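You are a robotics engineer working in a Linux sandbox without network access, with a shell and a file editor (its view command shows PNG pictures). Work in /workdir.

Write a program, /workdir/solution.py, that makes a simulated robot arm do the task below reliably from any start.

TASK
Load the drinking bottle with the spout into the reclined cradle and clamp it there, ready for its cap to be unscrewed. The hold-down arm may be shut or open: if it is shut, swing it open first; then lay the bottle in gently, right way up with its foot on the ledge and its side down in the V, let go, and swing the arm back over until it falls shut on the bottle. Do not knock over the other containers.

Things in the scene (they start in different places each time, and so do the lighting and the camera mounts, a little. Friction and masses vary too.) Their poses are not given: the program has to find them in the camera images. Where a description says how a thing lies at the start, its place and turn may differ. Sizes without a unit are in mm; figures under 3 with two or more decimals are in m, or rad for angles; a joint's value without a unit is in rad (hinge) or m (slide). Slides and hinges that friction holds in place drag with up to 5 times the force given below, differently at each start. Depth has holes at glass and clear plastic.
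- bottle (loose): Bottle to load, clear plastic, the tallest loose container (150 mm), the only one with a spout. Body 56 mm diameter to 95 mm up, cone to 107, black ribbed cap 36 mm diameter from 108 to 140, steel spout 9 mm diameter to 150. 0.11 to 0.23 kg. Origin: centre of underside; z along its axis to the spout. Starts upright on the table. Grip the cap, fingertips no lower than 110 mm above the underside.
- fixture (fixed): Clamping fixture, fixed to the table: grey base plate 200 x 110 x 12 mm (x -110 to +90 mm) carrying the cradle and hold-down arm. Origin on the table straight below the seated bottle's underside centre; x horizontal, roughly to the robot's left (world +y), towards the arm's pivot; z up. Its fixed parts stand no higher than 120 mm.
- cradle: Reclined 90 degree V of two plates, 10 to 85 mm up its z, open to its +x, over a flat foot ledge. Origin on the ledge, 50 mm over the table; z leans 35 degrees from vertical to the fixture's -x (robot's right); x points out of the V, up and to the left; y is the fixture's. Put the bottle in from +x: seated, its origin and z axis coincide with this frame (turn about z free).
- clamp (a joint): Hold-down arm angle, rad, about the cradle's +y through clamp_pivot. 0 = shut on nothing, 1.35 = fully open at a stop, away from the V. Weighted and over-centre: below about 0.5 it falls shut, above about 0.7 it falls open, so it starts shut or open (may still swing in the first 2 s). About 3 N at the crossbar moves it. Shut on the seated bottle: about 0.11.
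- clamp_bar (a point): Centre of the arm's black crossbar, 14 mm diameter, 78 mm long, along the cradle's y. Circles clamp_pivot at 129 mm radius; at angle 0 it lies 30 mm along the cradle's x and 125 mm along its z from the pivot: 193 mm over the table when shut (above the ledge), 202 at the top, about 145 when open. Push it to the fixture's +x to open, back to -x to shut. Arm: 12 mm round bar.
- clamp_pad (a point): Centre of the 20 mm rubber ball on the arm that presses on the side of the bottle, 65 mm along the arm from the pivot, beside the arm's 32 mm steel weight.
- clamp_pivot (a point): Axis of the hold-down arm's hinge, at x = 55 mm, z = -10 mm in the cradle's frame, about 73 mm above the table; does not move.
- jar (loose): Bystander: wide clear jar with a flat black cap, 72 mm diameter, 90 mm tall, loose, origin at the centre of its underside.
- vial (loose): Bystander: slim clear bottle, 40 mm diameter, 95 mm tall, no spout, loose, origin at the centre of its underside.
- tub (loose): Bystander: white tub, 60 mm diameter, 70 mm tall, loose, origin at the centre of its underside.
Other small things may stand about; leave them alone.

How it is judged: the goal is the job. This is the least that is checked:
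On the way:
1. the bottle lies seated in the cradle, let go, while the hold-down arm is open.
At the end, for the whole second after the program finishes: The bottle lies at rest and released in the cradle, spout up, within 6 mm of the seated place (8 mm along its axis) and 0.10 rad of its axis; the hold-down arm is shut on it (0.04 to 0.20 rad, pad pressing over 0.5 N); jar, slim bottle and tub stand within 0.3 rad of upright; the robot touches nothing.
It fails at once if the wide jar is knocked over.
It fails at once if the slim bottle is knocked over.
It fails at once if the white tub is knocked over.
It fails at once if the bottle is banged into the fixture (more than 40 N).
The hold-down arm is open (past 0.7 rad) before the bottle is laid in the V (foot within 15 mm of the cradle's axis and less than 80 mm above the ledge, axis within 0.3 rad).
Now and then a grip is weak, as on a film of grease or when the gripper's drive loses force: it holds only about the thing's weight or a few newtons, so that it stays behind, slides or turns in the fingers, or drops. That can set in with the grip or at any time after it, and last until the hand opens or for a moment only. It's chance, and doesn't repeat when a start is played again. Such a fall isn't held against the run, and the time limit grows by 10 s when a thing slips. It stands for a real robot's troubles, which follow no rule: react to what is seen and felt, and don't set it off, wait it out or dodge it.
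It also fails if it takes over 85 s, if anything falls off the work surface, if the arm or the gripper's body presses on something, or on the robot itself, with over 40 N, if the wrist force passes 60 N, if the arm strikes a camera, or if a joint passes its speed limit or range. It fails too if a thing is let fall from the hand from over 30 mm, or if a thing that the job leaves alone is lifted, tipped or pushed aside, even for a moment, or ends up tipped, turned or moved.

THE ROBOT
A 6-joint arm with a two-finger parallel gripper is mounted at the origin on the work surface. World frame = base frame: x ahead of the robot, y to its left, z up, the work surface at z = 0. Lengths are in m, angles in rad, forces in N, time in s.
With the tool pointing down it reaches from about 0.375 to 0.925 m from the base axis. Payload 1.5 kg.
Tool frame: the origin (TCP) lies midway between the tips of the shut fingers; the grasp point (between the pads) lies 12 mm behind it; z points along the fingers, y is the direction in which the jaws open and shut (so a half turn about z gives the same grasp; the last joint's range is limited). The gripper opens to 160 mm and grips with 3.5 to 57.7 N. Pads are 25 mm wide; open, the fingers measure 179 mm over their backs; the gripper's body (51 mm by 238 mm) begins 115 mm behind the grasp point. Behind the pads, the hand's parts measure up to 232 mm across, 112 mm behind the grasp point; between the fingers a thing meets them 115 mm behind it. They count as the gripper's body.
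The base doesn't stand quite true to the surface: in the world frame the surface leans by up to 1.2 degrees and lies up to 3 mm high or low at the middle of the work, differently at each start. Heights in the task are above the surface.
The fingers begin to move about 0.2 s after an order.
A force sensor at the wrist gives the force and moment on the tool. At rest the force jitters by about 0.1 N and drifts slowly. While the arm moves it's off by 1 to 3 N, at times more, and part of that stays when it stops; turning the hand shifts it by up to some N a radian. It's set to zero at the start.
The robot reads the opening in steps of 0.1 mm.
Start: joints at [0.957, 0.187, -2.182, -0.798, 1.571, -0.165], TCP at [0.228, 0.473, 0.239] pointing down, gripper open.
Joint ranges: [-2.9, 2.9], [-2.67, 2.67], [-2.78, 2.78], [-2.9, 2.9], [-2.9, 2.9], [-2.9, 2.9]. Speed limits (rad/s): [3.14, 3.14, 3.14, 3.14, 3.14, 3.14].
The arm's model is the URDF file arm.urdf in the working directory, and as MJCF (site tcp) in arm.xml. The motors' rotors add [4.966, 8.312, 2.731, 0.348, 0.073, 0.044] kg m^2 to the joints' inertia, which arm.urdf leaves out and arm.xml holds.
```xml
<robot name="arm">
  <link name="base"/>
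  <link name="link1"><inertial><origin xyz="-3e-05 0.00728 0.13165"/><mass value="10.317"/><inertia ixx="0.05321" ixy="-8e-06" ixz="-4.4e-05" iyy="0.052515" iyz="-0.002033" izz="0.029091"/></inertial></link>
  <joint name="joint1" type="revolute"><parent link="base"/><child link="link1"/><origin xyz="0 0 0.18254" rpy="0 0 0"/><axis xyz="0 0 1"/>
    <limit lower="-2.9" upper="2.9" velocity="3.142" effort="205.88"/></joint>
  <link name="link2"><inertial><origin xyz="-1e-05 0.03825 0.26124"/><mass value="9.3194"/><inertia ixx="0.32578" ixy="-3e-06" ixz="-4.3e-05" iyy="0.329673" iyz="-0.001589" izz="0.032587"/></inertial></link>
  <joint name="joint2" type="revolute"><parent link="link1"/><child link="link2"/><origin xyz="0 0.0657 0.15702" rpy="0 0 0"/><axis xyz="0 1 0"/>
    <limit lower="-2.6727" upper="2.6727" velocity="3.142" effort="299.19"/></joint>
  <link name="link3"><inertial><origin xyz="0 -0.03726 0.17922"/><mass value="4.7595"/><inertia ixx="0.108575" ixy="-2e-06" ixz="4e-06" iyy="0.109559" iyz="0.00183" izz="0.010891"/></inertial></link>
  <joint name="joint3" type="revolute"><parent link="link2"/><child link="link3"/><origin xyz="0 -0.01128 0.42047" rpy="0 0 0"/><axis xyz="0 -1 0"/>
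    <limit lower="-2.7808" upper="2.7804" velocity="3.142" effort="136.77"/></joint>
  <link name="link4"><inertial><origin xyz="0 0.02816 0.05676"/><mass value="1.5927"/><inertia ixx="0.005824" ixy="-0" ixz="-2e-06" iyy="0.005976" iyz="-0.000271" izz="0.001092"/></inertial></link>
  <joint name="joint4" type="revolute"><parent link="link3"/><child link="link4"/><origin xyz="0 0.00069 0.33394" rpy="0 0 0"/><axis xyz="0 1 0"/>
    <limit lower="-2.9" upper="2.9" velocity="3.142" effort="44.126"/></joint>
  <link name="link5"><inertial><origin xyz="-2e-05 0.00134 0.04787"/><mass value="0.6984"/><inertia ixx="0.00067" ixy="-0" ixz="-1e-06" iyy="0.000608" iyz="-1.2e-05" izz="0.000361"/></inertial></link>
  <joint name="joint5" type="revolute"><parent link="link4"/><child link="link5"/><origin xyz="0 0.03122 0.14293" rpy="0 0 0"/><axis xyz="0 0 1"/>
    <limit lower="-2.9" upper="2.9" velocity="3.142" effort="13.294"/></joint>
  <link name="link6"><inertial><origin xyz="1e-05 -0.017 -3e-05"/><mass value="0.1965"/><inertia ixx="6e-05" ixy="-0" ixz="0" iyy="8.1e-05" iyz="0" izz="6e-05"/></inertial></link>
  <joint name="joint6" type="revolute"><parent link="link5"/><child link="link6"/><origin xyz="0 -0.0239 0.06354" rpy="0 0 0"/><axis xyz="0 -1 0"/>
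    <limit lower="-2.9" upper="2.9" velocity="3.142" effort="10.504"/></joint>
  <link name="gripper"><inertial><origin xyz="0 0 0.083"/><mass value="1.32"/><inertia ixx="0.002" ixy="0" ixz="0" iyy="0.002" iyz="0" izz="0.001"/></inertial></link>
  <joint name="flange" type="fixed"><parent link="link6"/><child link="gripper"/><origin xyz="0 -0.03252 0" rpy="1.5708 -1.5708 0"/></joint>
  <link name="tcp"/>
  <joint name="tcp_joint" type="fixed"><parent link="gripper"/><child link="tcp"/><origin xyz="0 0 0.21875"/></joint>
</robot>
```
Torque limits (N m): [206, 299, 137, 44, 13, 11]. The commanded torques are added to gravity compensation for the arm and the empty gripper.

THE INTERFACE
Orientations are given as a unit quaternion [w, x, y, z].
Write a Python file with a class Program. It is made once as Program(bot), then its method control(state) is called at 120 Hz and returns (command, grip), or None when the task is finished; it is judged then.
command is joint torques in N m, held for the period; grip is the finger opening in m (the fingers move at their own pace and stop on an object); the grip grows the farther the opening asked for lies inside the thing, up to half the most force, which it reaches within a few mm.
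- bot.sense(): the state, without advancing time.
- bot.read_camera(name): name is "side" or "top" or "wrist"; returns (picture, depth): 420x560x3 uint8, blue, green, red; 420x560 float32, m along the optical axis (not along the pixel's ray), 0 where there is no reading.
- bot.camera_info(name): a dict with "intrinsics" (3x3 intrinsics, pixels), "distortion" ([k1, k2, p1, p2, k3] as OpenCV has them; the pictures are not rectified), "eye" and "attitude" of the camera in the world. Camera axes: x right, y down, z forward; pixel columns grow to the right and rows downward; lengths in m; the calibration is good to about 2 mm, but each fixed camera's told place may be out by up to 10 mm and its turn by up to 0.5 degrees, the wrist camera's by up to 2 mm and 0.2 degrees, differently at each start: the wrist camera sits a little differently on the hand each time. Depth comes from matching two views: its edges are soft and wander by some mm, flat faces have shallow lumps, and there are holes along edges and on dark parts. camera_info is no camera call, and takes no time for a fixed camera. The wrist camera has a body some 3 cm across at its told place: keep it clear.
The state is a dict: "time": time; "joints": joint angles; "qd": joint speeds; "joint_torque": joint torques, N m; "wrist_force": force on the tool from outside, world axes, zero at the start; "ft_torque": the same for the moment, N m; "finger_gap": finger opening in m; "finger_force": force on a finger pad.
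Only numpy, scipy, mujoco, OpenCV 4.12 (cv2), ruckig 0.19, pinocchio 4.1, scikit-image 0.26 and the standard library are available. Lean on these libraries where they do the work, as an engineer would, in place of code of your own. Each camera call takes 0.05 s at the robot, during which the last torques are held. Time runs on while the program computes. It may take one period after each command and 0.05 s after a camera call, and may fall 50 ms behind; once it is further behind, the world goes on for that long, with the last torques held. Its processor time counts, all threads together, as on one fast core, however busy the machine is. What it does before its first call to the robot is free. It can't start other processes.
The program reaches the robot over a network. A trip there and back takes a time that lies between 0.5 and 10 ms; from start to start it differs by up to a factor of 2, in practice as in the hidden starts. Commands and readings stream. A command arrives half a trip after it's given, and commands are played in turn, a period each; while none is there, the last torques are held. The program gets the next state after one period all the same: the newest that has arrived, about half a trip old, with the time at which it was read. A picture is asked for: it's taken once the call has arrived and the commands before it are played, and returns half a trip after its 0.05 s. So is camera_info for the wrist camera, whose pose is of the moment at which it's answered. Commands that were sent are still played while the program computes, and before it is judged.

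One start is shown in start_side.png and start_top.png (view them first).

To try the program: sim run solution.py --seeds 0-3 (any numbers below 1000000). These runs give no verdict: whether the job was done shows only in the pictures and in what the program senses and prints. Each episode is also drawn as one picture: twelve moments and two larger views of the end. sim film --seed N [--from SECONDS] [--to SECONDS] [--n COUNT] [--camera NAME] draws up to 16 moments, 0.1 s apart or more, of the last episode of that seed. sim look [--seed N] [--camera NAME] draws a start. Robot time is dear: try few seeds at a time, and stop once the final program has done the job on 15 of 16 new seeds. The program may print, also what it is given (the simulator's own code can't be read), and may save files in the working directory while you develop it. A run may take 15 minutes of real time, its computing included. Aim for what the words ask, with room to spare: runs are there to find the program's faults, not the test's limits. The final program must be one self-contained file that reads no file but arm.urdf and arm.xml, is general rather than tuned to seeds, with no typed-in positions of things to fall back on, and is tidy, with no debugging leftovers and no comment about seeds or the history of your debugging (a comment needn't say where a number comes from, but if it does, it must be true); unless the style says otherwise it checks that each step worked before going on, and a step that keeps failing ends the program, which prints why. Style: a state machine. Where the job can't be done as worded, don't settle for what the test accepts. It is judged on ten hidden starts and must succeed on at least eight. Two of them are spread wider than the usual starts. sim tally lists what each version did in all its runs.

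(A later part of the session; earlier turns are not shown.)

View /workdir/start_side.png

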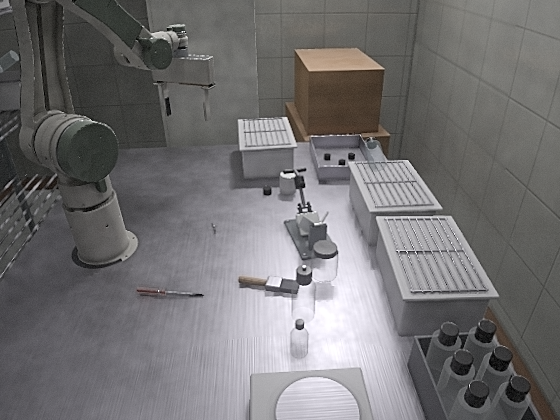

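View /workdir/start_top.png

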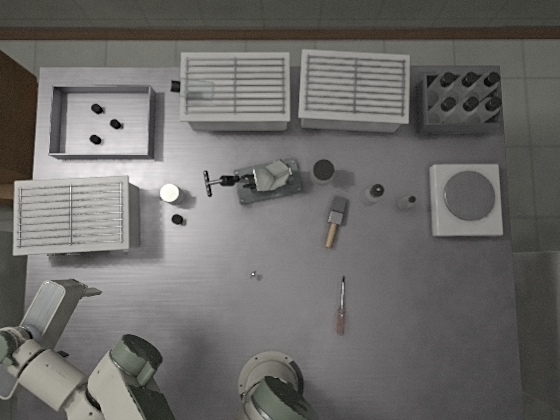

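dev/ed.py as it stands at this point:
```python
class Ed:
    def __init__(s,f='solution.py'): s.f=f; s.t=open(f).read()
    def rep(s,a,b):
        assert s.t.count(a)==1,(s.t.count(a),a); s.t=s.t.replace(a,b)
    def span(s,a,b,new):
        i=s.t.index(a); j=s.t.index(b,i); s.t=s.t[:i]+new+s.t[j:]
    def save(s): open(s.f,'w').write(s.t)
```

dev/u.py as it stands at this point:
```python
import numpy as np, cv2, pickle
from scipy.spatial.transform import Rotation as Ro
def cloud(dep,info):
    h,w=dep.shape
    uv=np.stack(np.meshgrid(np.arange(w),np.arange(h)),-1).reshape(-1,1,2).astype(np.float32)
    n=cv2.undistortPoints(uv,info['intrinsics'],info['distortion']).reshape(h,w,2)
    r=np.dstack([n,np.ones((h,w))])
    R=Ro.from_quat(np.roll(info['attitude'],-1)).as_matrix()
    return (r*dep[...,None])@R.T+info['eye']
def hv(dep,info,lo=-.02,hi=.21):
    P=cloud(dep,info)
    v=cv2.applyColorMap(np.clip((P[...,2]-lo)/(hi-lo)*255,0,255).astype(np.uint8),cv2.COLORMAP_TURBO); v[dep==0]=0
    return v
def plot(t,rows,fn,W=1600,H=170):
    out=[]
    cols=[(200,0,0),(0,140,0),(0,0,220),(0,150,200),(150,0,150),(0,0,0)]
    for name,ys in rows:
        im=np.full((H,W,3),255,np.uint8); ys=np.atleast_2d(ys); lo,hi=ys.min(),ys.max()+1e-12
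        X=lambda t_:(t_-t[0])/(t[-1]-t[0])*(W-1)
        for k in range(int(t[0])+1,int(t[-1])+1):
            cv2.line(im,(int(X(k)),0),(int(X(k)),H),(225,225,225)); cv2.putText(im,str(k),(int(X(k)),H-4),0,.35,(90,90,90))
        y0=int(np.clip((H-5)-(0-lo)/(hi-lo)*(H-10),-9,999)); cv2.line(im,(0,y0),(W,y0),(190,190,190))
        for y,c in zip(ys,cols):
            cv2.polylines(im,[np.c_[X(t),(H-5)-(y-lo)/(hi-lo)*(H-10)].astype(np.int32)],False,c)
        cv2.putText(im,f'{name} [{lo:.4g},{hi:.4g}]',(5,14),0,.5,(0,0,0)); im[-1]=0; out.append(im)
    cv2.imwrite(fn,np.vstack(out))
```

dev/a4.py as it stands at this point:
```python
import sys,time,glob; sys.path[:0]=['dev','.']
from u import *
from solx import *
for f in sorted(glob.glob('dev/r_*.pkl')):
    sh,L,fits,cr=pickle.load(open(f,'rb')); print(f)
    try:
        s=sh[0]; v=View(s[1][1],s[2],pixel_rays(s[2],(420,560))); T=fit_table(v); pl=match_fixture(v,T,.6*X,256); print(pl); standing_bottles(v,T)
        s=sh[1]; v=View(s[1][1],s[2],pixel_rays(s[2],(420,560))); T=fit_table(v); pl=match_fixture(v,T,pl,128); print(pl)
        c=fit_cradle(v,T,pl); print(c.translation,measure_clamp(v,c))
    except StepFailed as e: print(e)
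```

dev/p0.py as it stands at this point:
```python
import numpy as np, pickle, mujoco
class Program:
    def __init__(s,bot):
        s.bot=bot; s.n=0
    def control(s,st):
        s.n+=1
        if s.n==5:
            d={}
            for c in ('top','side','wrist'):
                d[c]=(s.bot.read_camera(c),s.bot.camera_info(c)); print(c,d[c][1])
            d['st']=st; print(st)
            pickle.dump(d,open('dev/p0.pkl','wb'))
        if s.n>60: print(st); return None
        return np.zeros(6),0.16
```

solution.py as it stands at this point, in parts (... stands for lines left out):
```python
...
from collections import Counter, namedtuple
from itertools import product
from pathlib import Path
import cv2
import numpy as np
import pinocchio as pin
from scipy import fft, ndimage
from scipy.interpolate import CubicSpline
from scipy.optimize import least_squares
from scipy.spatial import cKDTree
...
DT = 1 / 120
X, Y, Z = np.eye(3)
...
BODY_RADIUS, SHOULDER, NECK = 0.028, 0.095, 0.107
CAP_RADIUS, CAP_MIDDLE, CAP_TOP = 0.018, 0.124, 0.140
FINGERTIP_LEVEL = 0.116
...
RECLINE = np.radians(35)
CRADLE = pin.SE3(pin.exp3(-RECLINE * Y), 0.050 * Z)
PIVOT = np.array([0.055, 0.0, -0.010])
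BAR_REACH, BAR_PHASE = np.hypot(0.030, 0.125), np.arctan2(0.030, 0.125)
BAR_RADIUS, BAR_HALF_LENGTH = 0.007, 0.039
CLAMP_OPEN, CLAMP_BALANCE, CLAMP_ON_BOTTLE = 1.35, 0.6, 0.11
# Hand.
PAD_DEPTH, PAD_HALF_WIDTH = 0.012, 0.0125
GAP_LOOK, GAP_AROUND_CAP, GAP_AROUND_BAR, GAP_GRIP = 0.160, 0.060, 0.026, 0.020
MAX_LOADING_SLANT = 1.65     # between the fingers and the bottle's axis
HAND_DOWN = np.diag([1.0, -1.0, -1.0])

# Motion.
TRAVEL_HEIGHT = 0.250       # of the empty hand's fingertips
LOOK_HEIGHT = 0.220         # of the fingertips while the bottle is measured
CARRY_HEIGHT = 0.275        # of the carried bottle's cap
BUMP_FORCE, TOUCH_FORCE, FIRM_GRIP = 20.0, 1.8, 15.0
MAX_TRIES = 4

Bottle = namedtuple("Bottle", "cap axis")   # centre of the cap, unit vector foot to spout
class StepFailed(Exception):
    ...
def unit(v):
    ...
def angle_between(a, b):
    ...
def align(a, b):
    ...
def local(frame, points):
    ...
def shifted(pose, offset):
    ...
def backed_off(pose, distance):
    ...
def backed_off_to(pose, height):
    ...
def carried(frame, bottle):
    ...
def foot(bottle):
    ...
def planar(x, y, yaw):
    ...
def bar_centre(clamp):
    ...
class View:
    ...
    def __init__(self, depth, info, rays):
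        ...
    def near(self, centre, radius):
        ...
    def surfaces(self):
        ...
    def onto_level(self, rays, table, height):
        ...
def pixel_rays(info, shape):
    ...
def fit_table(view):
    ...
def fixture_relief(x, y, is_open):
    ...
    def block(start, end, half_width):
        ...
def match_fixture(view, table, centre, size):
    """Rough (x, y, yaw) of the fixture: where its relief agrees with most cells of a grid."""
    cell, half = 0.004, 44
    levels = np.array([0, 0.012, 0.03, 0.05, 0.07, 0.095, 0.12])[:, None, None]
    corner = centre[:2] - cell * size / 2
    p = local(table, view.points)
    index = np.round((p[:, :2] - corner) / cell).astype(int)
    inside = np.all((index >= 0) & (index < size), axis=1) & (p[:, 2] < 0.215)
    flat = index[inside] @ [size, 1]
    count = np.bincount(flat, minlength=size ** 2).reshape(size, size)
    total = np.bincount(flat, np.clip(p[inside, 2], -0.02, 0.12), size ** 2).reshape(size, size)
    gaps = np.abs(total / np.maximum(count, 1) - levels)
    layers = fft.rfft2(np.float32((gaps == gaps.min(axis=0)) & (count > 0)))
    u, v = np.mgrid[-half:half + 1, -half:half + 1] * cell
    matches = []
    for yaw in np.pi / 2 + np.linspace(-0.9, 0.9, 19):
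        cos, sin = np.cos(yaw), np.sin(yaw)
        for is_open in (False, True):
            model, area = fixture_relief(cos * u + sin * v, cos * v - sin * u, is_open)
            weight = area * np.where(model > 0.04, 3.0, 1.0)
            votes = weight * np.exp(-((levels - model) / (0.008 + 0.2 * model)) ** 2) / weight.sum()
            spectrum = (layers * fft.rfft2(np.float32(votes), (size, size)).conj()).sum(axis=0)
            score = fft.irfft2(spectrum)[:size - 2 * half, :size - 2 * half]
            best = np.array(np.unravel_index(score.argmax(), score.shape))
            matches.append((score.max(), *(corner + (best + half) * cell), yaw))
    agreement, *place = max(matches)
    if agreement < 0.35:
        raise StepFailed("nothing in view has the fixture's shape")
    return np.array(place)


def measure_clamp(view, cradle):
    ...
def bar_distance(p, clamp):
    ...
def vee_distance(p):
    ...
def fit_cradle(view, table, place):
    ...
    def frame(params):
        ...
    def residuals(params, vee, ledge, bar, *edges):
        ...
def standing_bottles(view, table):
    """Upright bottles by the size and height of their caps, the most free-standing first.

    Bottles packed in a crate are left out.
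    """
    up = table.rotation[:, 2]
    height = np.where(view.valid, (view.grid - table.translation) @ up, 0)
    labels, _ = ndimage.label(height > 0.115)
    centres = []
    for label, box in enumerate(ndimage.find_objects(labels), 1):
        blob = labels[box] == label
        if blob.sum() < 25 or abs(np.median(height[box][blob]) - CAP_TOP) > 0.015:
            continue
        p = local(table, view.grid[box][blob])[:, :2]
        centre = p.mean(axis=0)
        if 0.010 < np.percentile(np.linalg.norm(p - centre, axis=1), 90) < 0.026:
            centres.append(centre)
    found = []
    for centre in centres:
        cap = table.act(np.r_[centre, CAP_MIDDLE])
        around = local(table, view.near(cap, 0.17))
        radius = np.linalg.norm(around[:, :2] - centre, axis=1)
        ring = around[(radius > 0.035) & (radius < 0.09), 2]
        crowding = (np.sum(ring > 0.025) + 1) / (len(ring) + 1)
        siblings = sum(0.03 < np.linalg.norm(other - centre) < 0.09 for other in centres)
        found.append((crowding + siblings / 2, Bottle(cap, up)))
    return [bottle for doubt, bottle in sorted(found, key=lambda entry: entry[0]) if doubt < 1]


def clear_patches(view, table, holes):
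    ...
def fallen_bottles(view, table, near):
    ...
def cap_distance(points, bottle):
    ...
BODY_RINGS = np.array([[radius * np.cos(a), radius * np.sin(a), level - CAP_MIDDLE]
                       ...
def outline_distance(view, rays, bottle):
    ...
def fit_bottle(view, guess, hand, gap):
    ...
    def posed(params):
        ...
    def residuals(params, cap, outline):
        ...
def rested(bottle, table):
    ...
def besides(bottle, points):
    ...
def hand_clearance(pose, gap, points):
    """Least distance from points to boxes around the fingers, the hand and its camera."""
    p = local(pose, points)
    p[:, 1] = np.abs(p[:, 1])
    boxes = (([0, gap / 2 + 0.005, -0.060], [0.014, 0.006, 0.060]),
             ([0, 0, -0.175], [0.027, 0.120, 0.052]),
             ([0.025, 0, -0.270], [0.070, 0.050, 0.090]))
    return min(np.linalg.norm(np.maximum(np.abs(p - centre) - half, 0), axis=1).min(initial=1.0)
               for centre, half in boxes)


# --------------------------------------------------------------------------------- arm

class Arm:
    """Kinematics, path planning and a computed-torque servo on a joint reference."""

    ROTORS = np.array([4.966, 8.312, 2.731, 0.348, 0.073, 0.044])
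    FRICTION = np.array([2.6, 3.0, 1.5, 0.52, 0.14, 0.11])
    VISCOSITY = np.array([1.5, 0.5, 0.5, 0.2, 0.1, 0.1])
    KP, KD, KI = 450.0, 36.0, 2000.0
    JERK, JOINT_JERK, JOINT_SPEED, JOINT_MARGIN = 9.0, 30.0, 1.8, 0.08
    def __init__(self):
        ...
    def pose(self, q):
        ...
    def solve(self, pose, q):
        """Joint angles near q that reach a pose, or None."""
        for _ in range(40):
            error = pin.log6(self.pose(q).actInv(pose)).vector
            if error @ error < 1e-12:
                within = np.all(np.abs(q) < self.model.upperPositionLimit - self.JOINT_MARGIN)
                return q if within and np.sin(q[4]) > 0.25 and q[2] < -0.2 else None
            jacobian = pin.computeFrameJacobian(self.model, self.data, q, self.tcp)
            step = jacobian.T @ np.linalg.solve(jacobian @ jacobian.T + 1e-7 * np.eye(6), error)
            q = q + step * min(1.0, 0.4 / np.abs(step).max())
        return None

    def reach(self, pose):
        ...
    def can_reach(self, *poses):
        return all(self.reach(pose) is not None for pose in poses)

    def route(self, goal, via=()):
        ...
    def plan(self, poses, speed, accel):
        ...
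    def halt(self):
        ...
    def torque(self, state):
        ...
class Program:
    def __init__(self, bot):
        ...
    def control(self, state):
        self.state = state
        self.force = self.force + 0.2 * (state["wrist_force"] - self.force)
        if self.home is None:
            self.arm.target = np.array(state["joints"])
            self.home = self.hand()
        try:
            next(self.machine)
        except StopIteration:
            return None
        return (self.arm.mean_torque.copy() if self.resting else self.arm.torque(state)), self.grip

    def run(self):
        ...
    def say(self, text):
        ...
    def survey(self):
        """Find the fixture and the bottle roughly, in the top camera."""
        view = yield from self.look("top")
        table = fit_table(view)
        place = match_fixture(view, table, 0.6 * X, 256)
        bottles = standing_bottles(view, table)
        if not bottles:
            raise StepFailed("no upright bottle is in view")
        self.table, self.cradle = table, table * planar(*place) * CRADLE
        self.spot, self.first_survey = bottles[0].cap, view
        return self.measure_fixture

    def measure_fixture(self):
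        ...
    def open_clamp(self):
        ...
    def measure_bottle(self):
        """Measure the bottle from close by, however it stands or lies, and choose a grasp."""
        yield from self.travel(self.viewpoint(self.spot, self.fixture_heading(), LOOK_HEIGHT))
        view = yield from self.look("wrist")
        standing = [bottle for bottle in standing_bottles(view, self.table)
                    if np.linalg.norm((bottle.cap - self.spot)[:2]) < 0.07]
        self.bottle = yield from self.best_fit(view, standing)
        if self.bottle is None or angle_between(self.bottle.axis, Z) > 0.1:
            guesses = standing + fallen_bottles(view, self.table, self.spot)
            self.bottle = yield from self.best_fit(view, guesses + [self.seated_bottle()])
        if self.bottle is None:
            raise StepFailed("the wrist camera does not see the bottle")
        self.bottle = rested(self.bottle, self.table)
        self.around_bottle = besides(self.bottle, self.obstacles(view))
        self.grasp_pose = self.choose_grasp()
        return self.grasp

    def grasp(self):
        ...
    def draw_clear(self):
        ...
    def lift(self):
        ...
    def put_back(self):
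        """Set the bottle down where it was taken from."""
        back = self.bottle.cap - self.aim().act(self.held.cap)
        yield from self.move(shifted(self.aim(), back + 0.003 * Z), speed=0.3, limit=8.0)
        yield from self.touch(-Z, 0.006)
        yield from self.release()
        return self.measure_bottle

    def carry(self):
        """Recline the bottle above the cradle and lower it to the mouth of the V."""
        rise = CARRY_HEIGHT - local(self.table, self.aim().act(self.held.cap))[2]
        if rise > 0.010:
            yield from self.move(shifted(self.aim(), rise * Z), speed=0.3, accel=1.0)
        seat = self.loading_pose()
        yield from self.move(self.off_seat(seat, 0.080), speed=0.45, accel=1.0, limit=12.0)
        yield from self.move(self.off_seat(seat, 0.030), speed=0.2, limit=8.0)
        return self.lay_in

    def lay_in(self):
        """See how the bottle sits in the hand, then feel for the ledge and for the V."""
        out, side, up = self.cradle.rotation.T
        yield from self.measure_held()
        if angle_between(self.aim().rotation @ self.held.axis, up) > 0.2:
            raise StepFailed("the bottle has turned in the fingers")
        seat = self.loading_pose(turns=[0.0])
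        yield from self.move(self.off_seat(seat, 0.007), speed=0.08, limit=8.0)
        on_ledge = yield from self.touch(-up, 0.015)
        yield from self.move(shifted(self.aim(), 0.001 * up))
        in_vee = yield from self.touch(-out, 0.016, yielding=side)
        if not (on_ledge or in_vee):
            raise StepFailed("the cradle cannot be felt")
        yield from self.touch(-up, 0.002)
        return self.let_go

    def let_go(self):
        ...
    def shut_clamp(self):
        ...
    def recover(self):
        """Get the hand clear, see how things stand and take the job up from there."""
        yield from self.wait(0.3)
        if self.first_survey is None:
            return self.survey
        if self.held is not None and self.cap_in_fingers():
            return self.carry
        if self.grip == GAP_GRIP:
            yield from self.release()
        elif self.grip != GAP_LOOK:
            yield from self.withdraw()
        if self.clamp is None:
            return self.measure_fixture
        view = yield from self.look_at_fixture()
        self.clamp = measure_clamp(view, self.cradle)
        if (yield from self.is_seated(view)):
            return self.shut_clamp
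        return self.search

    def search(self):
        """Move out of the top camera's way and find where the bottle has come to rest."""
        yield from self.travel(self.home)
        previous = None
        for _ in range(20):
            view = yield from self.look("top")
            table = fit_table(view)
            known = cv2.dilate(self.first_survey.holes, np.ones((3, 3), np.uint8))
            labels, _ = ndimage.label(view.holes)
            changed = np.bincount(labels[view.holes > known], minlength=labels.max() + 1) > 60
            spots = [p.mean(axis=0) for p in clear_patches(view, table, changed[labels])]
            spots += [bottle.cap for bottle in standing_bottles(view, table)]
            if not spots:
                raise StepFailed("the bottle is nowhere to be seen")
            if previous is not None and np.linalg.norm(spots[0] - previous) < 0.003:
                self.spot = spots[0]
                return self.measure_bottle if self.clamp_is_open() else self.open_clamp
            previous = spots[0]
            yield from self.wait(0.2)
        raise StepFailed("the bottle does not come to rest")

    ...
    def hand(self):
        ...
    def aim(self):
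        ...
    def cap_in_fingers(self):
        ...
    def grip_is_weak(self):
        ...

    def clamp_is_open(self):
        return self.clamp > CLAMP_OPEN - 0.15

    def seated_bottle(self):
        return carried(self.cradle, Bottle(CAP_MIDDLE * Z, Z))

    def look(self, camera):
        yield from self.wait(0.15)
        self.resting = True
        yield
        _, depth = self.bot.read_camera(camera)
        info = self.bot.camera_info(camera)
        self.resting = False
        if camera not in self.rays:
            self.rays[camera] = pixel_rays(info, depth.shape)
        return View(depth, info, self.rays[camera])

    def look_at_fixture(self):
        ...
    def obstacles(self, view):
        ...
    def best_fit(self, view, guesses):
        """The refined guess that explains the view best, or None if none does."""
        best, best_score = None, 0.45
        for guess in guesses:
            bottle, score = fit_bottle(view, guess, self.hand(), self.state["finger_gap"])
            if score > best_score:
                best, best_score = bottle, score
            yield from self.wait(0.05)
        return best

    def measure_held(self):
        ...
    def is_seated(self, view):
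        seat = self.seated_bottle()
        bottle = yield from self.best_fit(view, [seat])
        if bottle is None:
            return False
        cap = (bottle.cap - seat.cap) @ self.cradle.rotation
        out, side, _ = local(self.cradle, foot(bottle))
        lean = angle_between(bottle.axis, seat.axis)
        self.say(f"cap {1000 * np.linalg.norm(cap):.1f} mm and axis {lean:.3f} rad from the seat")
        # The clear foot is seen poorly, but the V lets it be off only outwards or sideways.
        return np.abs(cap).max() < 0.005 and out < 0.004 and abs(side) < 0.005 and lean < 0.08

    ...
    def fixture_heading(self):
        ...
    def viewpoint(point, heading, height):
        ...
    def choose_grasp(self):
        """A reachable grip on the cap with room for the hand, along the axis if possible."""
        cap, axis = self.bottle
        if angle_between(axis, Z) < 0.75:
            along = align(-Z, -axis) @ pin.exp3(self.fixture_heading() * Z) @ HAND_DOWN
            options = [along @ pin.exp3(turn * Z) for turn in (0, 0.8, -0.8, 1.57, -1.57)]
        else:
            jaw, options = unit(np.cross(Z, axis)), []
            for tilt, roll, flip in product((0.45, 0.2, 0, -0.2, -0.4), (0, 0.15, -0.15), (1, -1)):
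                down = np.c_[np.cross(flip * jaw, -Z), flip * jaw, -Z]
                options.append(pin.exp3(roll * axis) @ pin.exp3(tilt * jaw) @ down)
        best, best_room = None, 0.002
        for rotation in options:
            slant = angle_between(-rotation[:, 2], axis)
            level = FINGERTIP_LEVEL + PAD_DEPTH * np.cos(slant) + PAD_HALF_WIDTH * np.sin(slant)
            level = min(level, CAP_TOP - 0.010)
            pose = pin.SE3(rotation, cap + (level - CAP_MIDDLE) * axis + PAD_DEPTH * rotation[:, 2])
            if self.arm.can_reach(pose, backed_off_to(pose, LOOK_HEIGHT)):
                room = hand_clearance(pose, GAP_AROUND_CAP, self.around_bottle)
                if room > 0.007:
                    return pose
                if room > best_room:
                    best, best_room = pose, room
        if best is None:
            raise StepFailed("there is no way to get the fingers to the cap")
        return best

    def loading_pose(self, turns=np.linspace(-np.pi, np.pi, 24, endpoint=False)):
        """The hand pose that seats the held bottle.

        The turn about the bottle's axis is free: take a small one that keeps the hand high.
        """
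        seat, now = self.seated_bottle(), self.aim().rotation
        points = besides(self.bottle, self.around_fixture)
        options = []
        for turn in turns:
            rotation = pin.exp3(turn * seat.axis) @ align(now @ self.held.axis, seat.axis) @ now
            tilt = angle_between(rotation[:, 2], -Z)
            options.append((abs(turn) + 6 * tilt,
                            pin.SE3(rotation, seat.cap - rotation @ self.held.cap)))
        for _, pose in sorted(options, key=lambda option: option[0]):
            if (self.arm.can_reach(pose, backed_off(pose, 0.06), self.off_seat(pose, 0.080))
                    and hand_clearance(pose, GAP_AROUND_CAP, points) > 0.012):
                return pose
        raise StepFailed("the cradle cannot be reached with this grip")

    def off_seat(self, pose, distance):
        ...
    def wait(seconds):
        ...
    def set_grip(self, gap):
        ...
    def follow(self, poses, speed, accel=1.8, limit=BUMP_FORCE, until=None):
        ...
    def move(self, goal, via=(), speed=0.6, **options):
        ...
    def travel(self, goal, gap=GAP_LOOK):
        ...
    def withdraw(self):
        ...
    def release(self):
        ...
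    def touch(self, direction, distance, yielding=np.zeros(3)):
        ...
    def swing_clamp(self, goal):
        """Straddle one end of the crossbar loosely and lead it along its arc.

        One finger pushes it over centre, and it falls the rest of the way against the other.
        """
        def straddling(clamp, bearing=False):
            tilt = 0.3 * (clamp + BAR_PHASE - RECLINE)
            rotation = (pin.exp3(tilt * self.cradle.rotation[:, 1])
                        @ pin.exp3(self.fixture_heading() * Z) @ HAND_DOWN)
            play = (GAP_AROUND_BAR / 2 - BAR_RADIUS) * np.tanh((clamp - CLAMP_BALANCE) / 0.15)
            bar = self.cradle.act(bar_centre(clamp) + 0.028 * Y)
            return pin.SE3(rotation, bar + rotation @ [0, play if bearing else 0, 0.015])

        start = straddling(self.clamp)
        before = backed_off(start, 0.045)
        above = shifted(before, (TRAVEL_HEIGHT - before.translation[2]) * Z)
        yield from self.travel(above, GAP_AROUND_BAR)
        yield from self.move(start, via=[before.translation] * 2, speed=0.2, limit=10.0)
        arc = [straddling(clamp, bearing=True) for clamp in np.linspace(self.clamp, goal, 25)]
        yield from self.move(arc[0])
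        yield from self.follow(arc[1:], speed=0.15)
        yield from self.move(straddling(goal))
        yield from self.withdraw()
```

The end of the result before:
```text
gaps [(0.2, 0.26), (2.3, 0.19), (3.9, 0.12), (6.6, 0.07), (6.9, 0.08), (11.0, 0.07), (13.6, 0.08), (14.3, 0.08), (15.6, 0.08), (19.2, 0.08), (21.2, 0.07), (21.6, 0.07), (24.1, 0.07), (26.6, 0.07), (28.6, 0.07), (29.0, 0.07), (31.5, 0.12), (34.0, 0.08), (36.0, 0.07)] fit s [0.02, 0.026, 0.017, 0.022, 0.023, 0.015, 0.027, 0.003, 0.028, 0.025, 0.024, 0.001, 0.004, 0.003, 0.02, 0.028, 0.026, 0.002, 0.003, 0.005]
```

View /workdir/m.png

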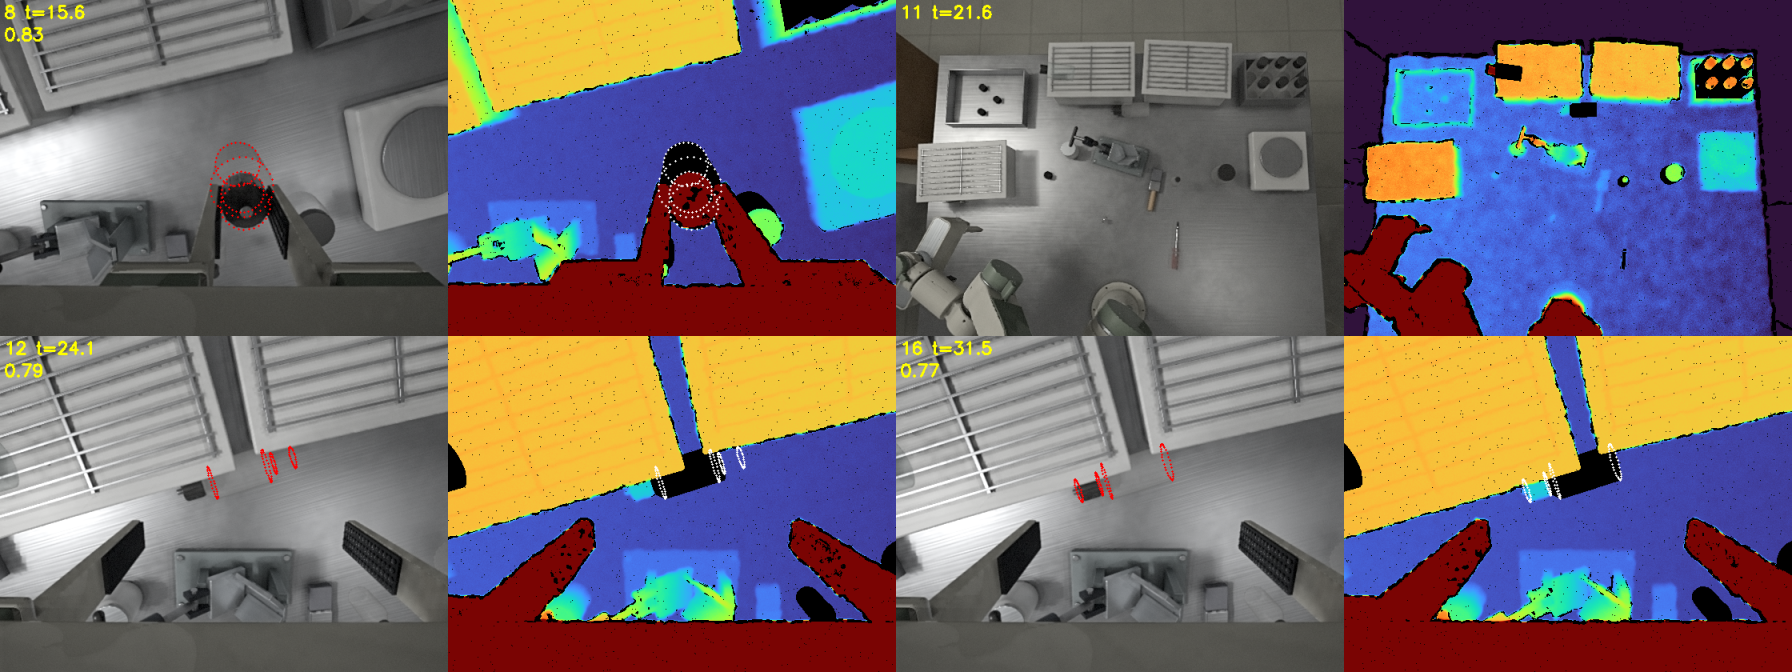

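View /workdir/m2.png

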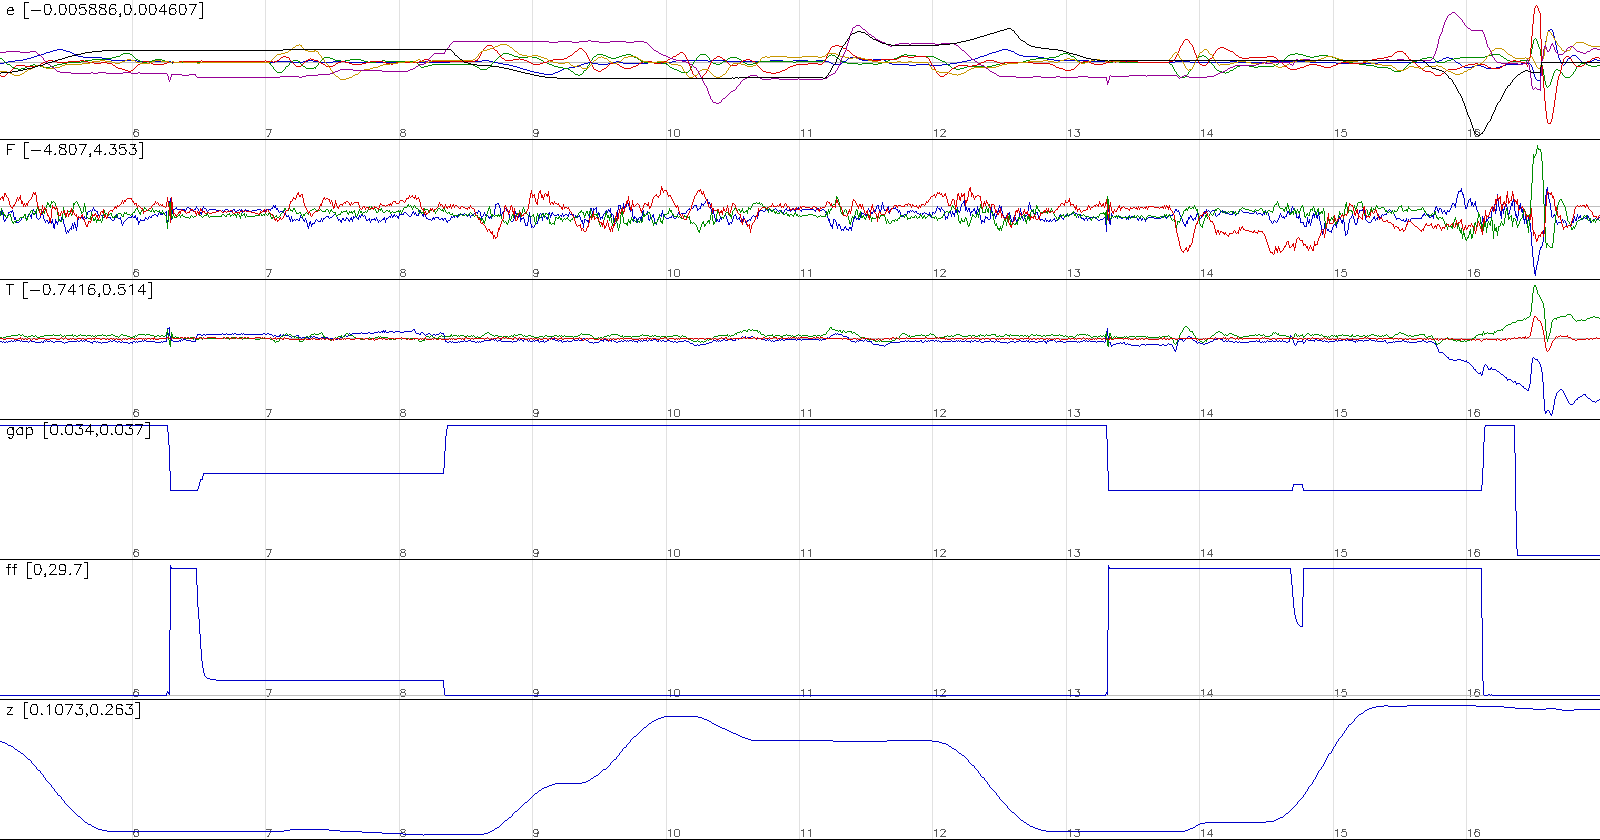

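```bash
cd /workdir; PYTHONPATH=dev python3 - <<'E'
from ed import Ed
e=Ed()
e.rep('''            if score > best_score:
''','''            above_table = local(self.table, bottle.cap)[2] > CAP_RADIUS - 0.004
            if score > best_score and above_table:
''')
e.span('        place = match_fixture(view, table, 0.6','        return self.measure_fixture','''        self.table = table
        self.cradle = table * planar(*match_fixture(view, table, MID_REACH * X, 256)) * CRADLE
        spots = self.standing_spots(view, table)
        if not spots:
            side = yield from self.look("side")
            spots = self.standing_spots(side, fit_table(side))
        if not spots:
            raise StepFailed("no upright bottle is in view")
        self.spot, self.first_survey = spots[0], view
''')
e.rep('roughly, in the top camera.','roughly, in the fixed cameras.')
e.rep('TRAVEL_HEIGHT = 0.250 ','MID_REACH = 0.6             # centre of the square metre that is searched for the fixture\nTRAVEL_HEIGHT = 0.250 ')
e.rep('spots += [bottle.cap for bottle in standing_bottles(view, table)]','spots += self.standing_spots(view, table)')
e.rep('''    def look(self''','''    def standing_spots(self, view, table):
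        """Caps of upright bottles. The hold-down arm's weight looks like one and is left out."""
        caps = [bottle.cap for bottle in standing_bottles(view, table)]
        arm = self.cradle.act((PIVOT + 2 * bar_centre(CLAMP_OPEN)) / 3)
        return [cap for cap in caps if np.linalg.norm((cap - arm)[:2]) > 0.07]

    def look(self''')
e.rep('''            guesses = standing + fallen_bottles(view, self.table, self.spot)
            self.bottle = yield from self.best_fit(view, guesses + [self.seated_bottle()])
''','''            guesses = [Bottle(self.spot, Z), self.seated_bottle(), *standing,
                       *fallen_bottles(view, self.table, self.spot)]
            self.bottle = yield from self.best_fit(view, guesses)
''')
e.rep('previous) < 0.003','previous) < 0.004')
e.save()
E
sed 's/^    if agreement < 0.35/    print("agree",round(agreement,2),[round(float(m[0]),2) for m in sorted(matches)[::-1] if np.hypot(m[1]-place[0],m[2]-place[1])>.08][:1],end=" ")\n&/; s/^    return \[bottle for doubt/    print("doubt",[(round(float(d),2),b.cap[:2].round(2).tolist()) for d,b in sorted(found,key=lambda f:f[0])[:2]])\n&/' solution.py > dev/solx.py
cat > dev/a6.py <<'E'
import sys,glob; sys.path[:0]=['dev','.']
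from u import *
from solx import *
for f in sorted(glob.glob('dev/r_*.pkl')):
    s=pickle.load(open(f,'rb'))[0][0]; v=View(s[1][1],s[2],pixel_rays(s[2],(420,560))); T=fit_table(v); print(f,end=' '); match_fixture(v,T,.6*X,256); standing_bottles(v,T)
s=pickle.load(open('dev/p0.pkl','rb'))['side']; v=View(s[0][1],s[1],pixel_rays(s[1],(420,560))); standing_bottles(v,fit_table(v))
E
python3 dev/a6.py; python3 - <<'E'
from solution import *
P=Program(None); P.table=pin.SE3.Identity()
for x in (.38,.41,.44,.47,.7,.75,.8):
  bad=[]
  for y in (-.12,.05,.2):
    for yaw in (-.6,-.3,0,.3,.6):
        P.cradle=planar(x,y,np.pi/2+yaw)*CRADLE; h=pin.exp3(yaw*Z)@HAND_DOWN
        ps=[P.viewpoint(P.cradle.translation,yaw,.25)]
        for c in (0,1.35):
            R=pin.exp3(.3*(c-.375)*P.cradle.rotation[:,1])@h; p=pin.SE3(R,P.cradle.act(bar_centre(c)+.028*Y)); ps+=[p,backed_off(p,.04)]
        p=pin.SE3(pin.exp3(-RECLINE*P.cradle.rotation[:,1])@h,P.cradle.act(.116*Z)); ps+=[p,backed_off(p,.06),P.off_seat(p,.08)]
        b=[i for i,p in enumerate(ps) if P.arm.reach(p) is None]
        if b: bad.append((y,yaw,b))
  print(x,bad)
print([(r,P.arm.can_reach(P.viewpoint(np.array([r,0,0]),0,.22),pin.SE3(HAND_DOWN,np.array([r,0,.116])),pin.SE3(HAND_DOWN,np.array([r,0,.27])))) for r in (.33,.36,.4,.8,.84,.87,.9)])
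E
```

```bash
cd /workdir; (sed 's/product((0.45, 0.2, 0, -0.2, -0.4), (0, 0.15, -0.15), (1, -1))/product(*FORCED.pop(0))/' solution.py; cat dev/tail.py; echo "DELAY=0.2; FORCED=[((-.3,),(.15,),(1,-1))]+[((.2,0),(0,),(-1,))]*4"; cat dev/drop.py) > dev/rund.py; sim run dev/rund.py --seeds 6
```

```text
dev/r_1537.pkl agree 0.71 [] doubt [(0.01, [0.47, -0.27]), (1.44, [0.8, -0.51])]
dev/r_1801.pkl agree 0.55 [0.4] doubt [(0.05, [0.63, -0.22]), (1.63, [0.88, -0.52])]
dev/r_4780.pkl agree 0.65 [] doubt [(0.0, [0.47, -0.31]), (0.61, [0.55, 0.13])]
dev/r_5421.pkl agree 0.56 [0.46] doubt [(0.01, [0.61, -0.16]), (1.49, [0.8, -0.52])]
dev/r_5900.pkl agree 0.7 [] doubt [(0.01, [0.61, -0.37]), (1.49, [0.81, -0.51])]
dev/r_6045.pkl agree 0.66 [0.41] doubt [(0.0, [0.47, -0.31]), (1.5, [0.81, -0.5])]
dev/r_8682.pkl agree 0.64 [] doubt [(0.0, [0.65, -0.3]), (0.66, [0.61, 0.16])]
doubt [(0.0, [0.48, -0.34]), (0.44, [0.63, 0.1])]
0.38 [(-0.12, 0, [3]), (-0.12, 0.3, [3, 4]), (-0.12, 0.6, [3, 4]), (0.05, -0.6, [1, 5, 6, 7]), (0.05, -0.3, [1, 5]), (0.05, 0.6, [3, 4]), (0.2, -0.6, [5, 6, 7]), (0.2, -0.3, [5, 6, 7]), (0.2, 0, [5])]
0.41 [(-0.12, 0.3, [3, 4]), (-0.12, 0.6, [3, 4]), (0.05, -0.6, [5, 6, 7]), (0.05, 0.6, [3, 4]), (0.2, -0.6, [5, 6, 7]), (0.2, -0.3, [5, 6])]
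0.44 [(-0.12, 0.3, [3, 4]), (-0.12, 0.6, [3, 4]), (0.05, -0.6, [5, 6]), (0.05, 0.6, [3, 4]), (0.2, -0.6, [5, 6, 7]), (0.2, -0.3, [5, 6])]
0.47 [(-0.12, 0.3, [3]), (-0.12, 0.6, [3, 4]), (0.05, -0.6, [5, 6]), (0.05, 0.6, [3]), (0.2, -0.6, [5, 6, 7])]
0.7 [(-0.12, 0.6, [6])]
0.75 [(-0.12, 0.6, [5, 6, 7]), (0.2, -0.6, [3, 4])]
0.8 [(-0.12, 0.3, [6, 7]), (-0.12, 0.6, [5, 6, 7]), (0.05, -0.6, [4]), (0.05, 0.6, [5, 6, 7]), (0.2, -0.6, [3, 4]), (0.2, -0.3, [4]), (0.2, 0.6, [6, 7])]
[(0.33, False), (0.36, False), (0.4, True), (0.8, True), (0.84, True), (0.87, True), (0.9, True)]
```

```text
seed 6: ran (63.09 s, 0.32 s of it while the program computed)
  peaks (forces smoothed over 0.04 s; joint_speed as a share of its limit): {'wrist_N': 7.65, 'joint_speed': 0.57}
  printed:
    [  2.0 s] fixture found, hold-down arm at 0.00 rad
    [ 11.3 s]   bottle [ 0.613 -0.371  0.124] [ 0.02 -0.    1.  ] spot [ 0.61  -0.368  0.124]
    [ 13.9 s]   held [ 0.6  0.6 -8.6] [ 0.009 -0.    -1.   ] gap 0.035489999999999994 f 28.8
    [ 14.6 s]   held [ 0.5  0.5 -8.4] [ 0.009 -0.    -1.   ] gap 0.035489999999999994 f 28.8
    [ 15.8 s]   held [ 0.5  0.8 -4.7] [ 0.008 -0.004 -1.   ] gap 0.035489999999999994 f 28.9
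    [ 15.8 s] HARNESS DROP
    [ 16.7 s] carry failed: the bottle slipped out of the fingers
    [ 24.6 s]   bottle [ 0.695 -0.134  0.027] [ 0.94  0.34 -0.01] spot [ 0.628 -0.158  0.028]
    [ 31.5 s]   touch foot [-240.2  -73.7  140.9] dF [1.1 0.8 1.9] True
    [ 37.3 s]   bottle [ 0.666 -0.126  0.027] [ 0.94  0.33 -0.01] spot [ 0.599 -0.15   0.028]
    [ 41.2 s]   held [ -6.1   0.9 -12.1] [ 0.986  0.013 -0.166] gap 0.035489999999999994 f 28.8
    [ 41.9 s]   held [ -5.9   0.7 -12.1] [ 0.979  0.003 -0.205] gap 0.035489999999999994 f 28.8
    [ 43.6 s]   held [ -5.8   0.9 -12.5] [ 0.984  0.013 -0.18 ] gap 0.035489999999999994 f 28.8
    [ 47.5 s]   held [ -5.9   0.5 -12.2] [ 0.985  0.008 -0.173] gap 0.035489999999999994 f 28.8
    [ 49.4 s]   touch foot [ 6.1 -0.6  0.4] dF [-0.2  0.1  2. ] True
    [ 50.2 s]   touch foot [ 2.6 -0.4  1.3] dF [ 1.6  1.  -0.7] True
    [ 50.5 s]   touch foot [ 2.1 -0.2  0.3] dF [-0.1  0.4  1.8] True
    [ 54.7 s] cap 0.7 mm and axis 0.024 rad from the seat
    [ 61.7 s] hold-down arm at 0.119 rad
    [ 61.8 s] cap 0.8 mm and axis 0.006 rad from the seat
    [ 61.8 s] done: the bottle is seated and clamped
    tag 5900 scores [0.97, 0.97, 0.94, 0.95, 0.0, 0.0, 0.0, 0.59, 0.0, 1.0, 1.0, 0.0, 0.0, 0.66, 0.0, 1.0, 1.0, 1.0, 1.0, 1.0, 1.0, 1.0, 1.0] cradle [0.501 0.115 0.053] -0.09
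seed 6 drawn, picture: /workdir/pics/film_17_6.png
1 run
```

```bash
cd /workdir; PYTHONPATH=dev python3 - <<'E'
from ed import Ed
e=Ed()
e.rep('''            options = [along @ pin.exp3(turn * Z) for turn in (0, 0.8, -0.8, 1.57, -1.57)]
''','''            options = [along @ pin.exp3(turn * Z) @ pin.exp3(-slant * Y)
                       for slant, turn in product((0, 0.5), (0, -0.8, 0.8, -1.57, 1.57))]
''')
e.span('            if self.arm.can_reach(pose, backed_off_to','        if best is None','''            room = hand_clearance(pose, GAP_AROUND_CAP, self.around_bottle)
            if room <= best_room or not self.arm.can_reach(pose, backed_off_to(pose, LOOK_HEIGHT)):
                continue
            held = carried(pose.inverse(), self.bottle)
            if slant >= MAX_LOADING_SLANT or self.loading_pose(held, rotation) is not None:
                best, best_room = pose, room
                if room > 0.007:
                    break
''')
e.rep('def loading_pose(self, turns=np.linspace(-np.pi, np.pi, 24, endpoint=False)):','def loading_pose(self, held, now, turns=np.radians(range(-180, 180, 15))):')
e.rep('"""The hand pose that seats the held bottle.','"""The hand pose that seats a held bottle, from the hand\'s present rotation, or None.')
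e.rep('seat, now = self.seated_bottle(), self.aim().rotation','seat = self.seated_bottle()')
e.rep('now @ self.held.axis','now @ held.axis'); e.rep('rotation @ self.held.cap','rotation @ held.cap')
e.rep('''        raise StepFailed("the cradle cannot be reached with this grip")
''','''        return None
''')
e.rep('''        seat = self.loading_pose()
''','''        seat = self.loading_pose(self.held, self.aim().rotation)
        if seat is None:
            self.say("the cradle cannot be reached with this grip: gripping anew")
            return self.put_back
''')
e.rep('''        if angle_between(self.aim().rotation @ self.held.axis, up) > 0.2:
            raise StepFailed("the bottle has turned in the fingers")
        seat = self.loading_pose(turns=[0.0])
''','''        seat = self.loading_pose(self.held, self.aim().rotation, turns=[0.0])
        if seat is None or angle_between(self.aim().rotation @ self.held.axis, up) > 0.25:
            raise StepFailed("the bottle has turned in the fingers")
''')
e.rep('''        yield from self.move(shifted(self.aim(), back + 0.003 * Z), speed=0.3, limit=8.0)
''','''        yield from self.move(shifted(self.aim(), back * (X + Y)), speed=0.3, accel=1.0)
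        yield from self.move(shifted(self.aim(), (back[2] + 0.003) * Z), speed=0.3, limit=8.0)
''')
e.rep('tilt = 0.3 * (clamp + BAR_PHASE - RECLINE)','tilt = lean * (clamp + BAR_PHASE - RECLINE)')
e.rep('''        start = straddling(self.clamp)
''','''        lean = 0.3      # share of the arm's slope that the hand takes on, if it can
        ends = [backed_off(straddling(clamp), distance)
                for clamp, distance in product((self.clamp, goal), (-0.01, 0.05))]
        if not self.arm.can_reach(*ends):
            lean = 0.0
        start = straddling(self.clamp)
''')
e.rep('''        return all(self.reach(pose) is not None for pose in poses)''','''        """Whether all the poses can be reached with some range to spare."""
        spare = self.model.upperPositionLimit - 2 * self.JOINT_MARGIN
        return all(q is not None and np.all(np.abs(q) < spare) and q[2] < -0.4
                   for q in map(self.reach, poses))''')
e.rep('30.0, 1.8, 0.08','30.0, 1.8, 0.05')
e.save()
E
cat solution.py dev/tail.py > dev/run.py; sim run dev/run.py --seeds 10-15 | grep -v "touch.*True"
(sed 's/product((0, 0.5), (0, -0.8/product((0.5,), (0, -0.8/; s/lean = 0.3  /lean = 0.0  /' solution.py; cat dev/tail.py) > dev/runs.py; sim run dev/runs.py --seeds 1
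```

```text
seed 10: ran (33.02 s, 0.29 s of it while the program computed)
  peaks (forces smoothed over 0.04 s; joint_speed as a share of its limit): {'wrist_N': 6.4, 'joint_speed': 0.42}
  printed:
    [  2.1 s] fixture found, hold-down arm at -0.01 rad
    [ 13.8 s]   held [ 0.8 -1.3 -8.2] [ 0.008 -0.006 -1.   ] gap 0.035489999999999994 f 28.8
    [ 14.5 s]   held [ 1.  -1.2 -8.3] [ 0.008 -0.006 -1.   ] gap 0.035489999999999994 f 28.8
    [ 15.8 s]   held [ 0.9 -1.2 -8.5] [ 0.006 -0.006 -1.   ] gap 0.035489999999999994 f 28.8
    [ 18.1 s]   held [ 0.7 -0.6 -8.1] [ 0.009 -0.008 -1.   ] gap 0.035489999999999994 f 28.9
    [ 24.6 s] cap 0.9 mm and axis 0.031 rad from the seat
    [ 31.6 s] hold-down arm at 0.097 rad
    [ 31.7 s] cap 0.7 mm and axis 0.016 rad from the seat
    [ 31.7 s] done: the bottle is seated and clamped
    tag 7903 scores [0.98, 0.95, 0.95, 0.94, 0.9, 1.0, 1.0] cradle [0.556 0.05  0.051] -0.25
seed 11: ran (26.09 s, 0.28 s of it while the program computed)
  peaks (forces smoothed over 0.04 s; joint_speed as a share of its limit): {'wrist_N': 4.67, 'joint_speed': 0.41}
  printed:
    [  2.4 s] fixture found, hold-down arm at 1.35 rad
    [  6.8 s]   held [ 0.5  0.4 -8.4] [ 0.007  0.002 -1.   ] gap 0.035489999999999994 f 28.8
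    [  7.5 s]   held [ 0.6  0.8 -8.6] [ 0.009  0.007 -1.   ] gap 0.035489999999999994 f 28.8
    [  8.7 s]   held [ 0.4  0.8 -8.6] [ 0.007  0.006 -1.   ] gap 0.035489999999999994 f 28.8
    [ 11.1 s]   held [ 0.3  1.1 -8.5] [ 0.008  0.004 -1.   ] gap 0.035489999999999994 f 28.8
    [ 17.6 s] cap 0.2 mm and axis 0.028 rad from the seat
    [ 24.7 s] hold-down arm at 0.113 rad
    [ 24.8 s] cap 0.7 mm and axis 0.028 rad from the seat
    [ 24.8 s] done: the bottle is seated and clamped
    tag 0455 scores [0.96, 0.97, 0.97, 0.96, 0.84, 1.0, 1.0] cradle [ 0.608 -0.029  0.047] -0.34
seed 12: ran (26.4 s, 0.29 s of it while the program computed)
  peaks (forces smoothed over 0.04 s; joint_speed as a share of its limit): {'wrist_N': 4.92, 'joint_speed': 0.37}
  printed:
    [  2.0 s] fixture found, hold-down arm at 1.35 rad
    [  6.4 s]   held [ 0.3 -0.1 -7.8] [ 0.008 -0.006 -1.   ] gap 0.035489999999999994 f 28.8
    [  7.1 s]   held [ 0.3  0.  -8. ] [ 0.006 -0.006 -1.   ] gap 0.035489999999999994 f 28.8
    [  8.4 s]   held [ 0.2  0.1 -8. ] [ 0.005 -0.004 -1.   ] gap 0.035489999999999994 f 28.8
    [ 11.1 s]   held [ 0.2  0.1 -7.8] [ 0.006 -0.006 -1.   ] gap 0.035489999999999994 f 28.9
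    [ 18.0 s] cap 1.5 mm and axis 0.032 rad from the seat
    [ 25.0 s] hold-down arm at 0.103 rad
    [ 25.1 s] cap 1.5 mm and axis 0.023 rad from the seat
    [ 25.1 s] done: the bottle is seated and clamped
    tag 3050 scores [0.95, 0.89, 0.86, 0.86, 0.95, 1.0, 1.0] cradle [0.596 0.133 0.054] -0.22
seed 13: ran (26.72 s, 0.31 s of it while the program computed)
  peaks (forces smoothed over 0.04 s; joint_speed as a share of its limit): {'wrist_N': 6.21, 'joint_speed': 0.49}
  printed:
    [  1.9 s] fixture found, hold-down arm at 1.36 rad
    [  6.3 s]   held [ 0.4  0.9 -7.5] [ 0.012  0.005 -1.   ] gap 0.035489999999999994 f 28.8
    [  7.1 s]   held [ 0.4  1.4 -7.5] [ 0.013  0.01  -1.   ] gap 0.035489999999999994 f 28.8
    [  8.4 s]   held [ 0.2  0.8 -7.4] [ 0.012  0.005 -1.   ] gap 0.035489999999999994 f 28.8
    [ 11.3 s]   held [ 0.2  1.3 -7.7] [ 0.011  0.007 -1.   ] gap 0.035489999999999994 f 28.8
    [ 18.3 s] cap 1.1 mm and axis 0.030 rad from the seat
    [ 25.3 s] hold-down arm at 0.105 rad
    [ 25.4 s] cap 1.1 mm and axis 0.026 rad from the seat
    [ 25.4 s] done: the bottle is seated and clamped
    tag 6768 scores [0.96, 0.87, 0.82, 0.89, 0.93, 1.0, 1.0] cradle [0.48  0.138 0.055] -0.17
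seed 14: ran (26.3 s, 0.26 s of it while the program computed)
  peaks (forces smoothed over 0.04 s; joint_speed as a share of its limit): {'wrist_N': 6.93, 'joint_speed': 0.47}
  printed:
    [  2.3 s] fixture found, hold-down arm at 1.35 rad
    [  6.5 s]   held [ 0.2  0.5 -7.6] [ 0.011  0.    -1.   ] gap 0.035489999999999994 f 28.8
    [  7.2 s]   held [ 0.4  0.9 -7.8] [ 0.013  0.004 -1.   ] gap 0.035489999999999994 f 28.8
    [  8.5 s]   held [ 0.3  0.5 -7.8] [ 0.013  0.    -1.   ] gap 0.035489999999999994 f 28.8
    [ 10.8 s]   held [-0.   0.4 -7.5] [ 0.013 -0.003 -1.   ] gap 0.035489999999999994 f 28.8
    [ 17.7 s] cap 1.3 mm and axis 0.032 rad from the seat
    [ 24.9 s] hold-down arm at 0.103 rad
    [ 25.0 s] cap 1.4 mm and axis 0.022 rad from the seat
    [ 25.0 s] done: the bottle is seated and clamped
    tag 7781 scores [0.97, 0.98, 0.96, 0.97, 0.96, 1.0, 1.0] cradle [ 0.508 -0.052  0.053] 0.26
seed 15: ran (32.45 s, 0.29 s of it while the program computed)
  peaks (forces smoothed over 0.04 s; joint_speed as a share of its limit): {'wrist_N': 6.33, 'joint_speed': 0.44}
  printed:
    [  2.8 s] fixture found, hold-down arm at 0.72 rad
    [ 13.2 s]   held [ 0.8 -1.3 -8.3] [ 0.007 -0.003 -1.   ] gap 0.035489999999999994 f 28.8
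    [ 13.9 s]   held [ 1.  -1.7 -8.3] [ 0.008 -0.008 -1.   ] gap 0.035489999999999994 f 28.8
    [ 15.1 s]   held [ 1.3 -1.6 -8.8] [ 0.007 -0.009 -1.   ] gap 0.035489999999999994 f 28.8
    [ 17.4 s]   held [ 0.9 -1.5 -8.3] [ 0.007 -0.01  -1.   ] gap 0.035489999999999994 f 28.9
    [ 24.0 s] cap 0.6 mm and axis 0.032 rad from the seat
    [ 31.0 s] hold-down arm at 0.103 rad
    [ 31.1 s] cap 0.3 mm and axis 0.035 rad from the seat
    [ 31.1 s] done: the bottle is seated and clamped
    tag 3496 scores [0.96, 0.98, 0.97, 0.96, 0.98, 1.0, 1.0] cradle [0.509 0.045 0.05 ] -0.32
seed 10 drawn, picture: /workdir/pics/film_23_10.png
seed 11 drawn, picture: /workdir/pics/film_23_11.png
seed 12 drawn, picture: /workdir/pics/film_23_12.png
seed 13 drawn, picture: /workdir/pics/film_23_13.png
seed 14 drawn, picture: /workdir/pics/film_23_14.png
seed 15 drawn, picture: /workdir/pics/film_23_15.png
6 run
seed 1: ran (35.0 s, 0.27 s of it while the program computed)
  peaks (forces smoothed over 0.04 s; joint_speed as a share of its limit): {'wrist_N': 11.04, 'joint_speed': 0.57}
  printed:
    [  2.2 s] fixture found, hold-down arm at -0.00 rad
    [ 14.4 s]   held [ 2.6 -1.2 -7. ] [-0.468 -0.006 -0.884] gap 0.035489999999999994 f 28.8
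    [ 15.1 s]   held [ 2.5 -1.1 -7.3] [-0.467 -0.007 -0.884] gap 0.035489999999999994 f 28.8
    [ 16.4 s]   held [ 2.6 -1.1 -7.4] [-0.466 -0.006 -0.885] gap 0.035489999999999994 f 28.8
    [ 19.2 s]   held [ 2.6 -1.3 -6.7] [-0.463 -0.007 -0.886] gap 0.035489999999999994 f 28.8
    [ 20.9 s]   touch foot [ 6.7 -0.5  1. ] dF [0.3 0.7 2.2] True
    [ 22.4 s]   touch foot [-1.9 -0.3  1.7] dF [1.5 0.7 0.1] True
    [ 22.6 s]   touch foot [-2.3 -0.2  1.2] dF [1.8 2.1 1.6] True
    [ 26.5 s] cap 0.5 mm and axis 0.026 rad from the seat
    [ 33.6 s] hold-down arm at 0.107 rad
    [ 33.7 s] cap 0.5 mm and axis 0.011 rad from the seat
    [ 33.7 s] done: the bottle is seated and clamped
    tag 6045 scores [1.0, 1.0, 1.0, 1.0, 1.0, 1.0, 1.0] cradle [0.633 0.098 0.048] 0.31
seed 1 drawn, picture: /workdir/pics/film_24_1.png
1 run
```

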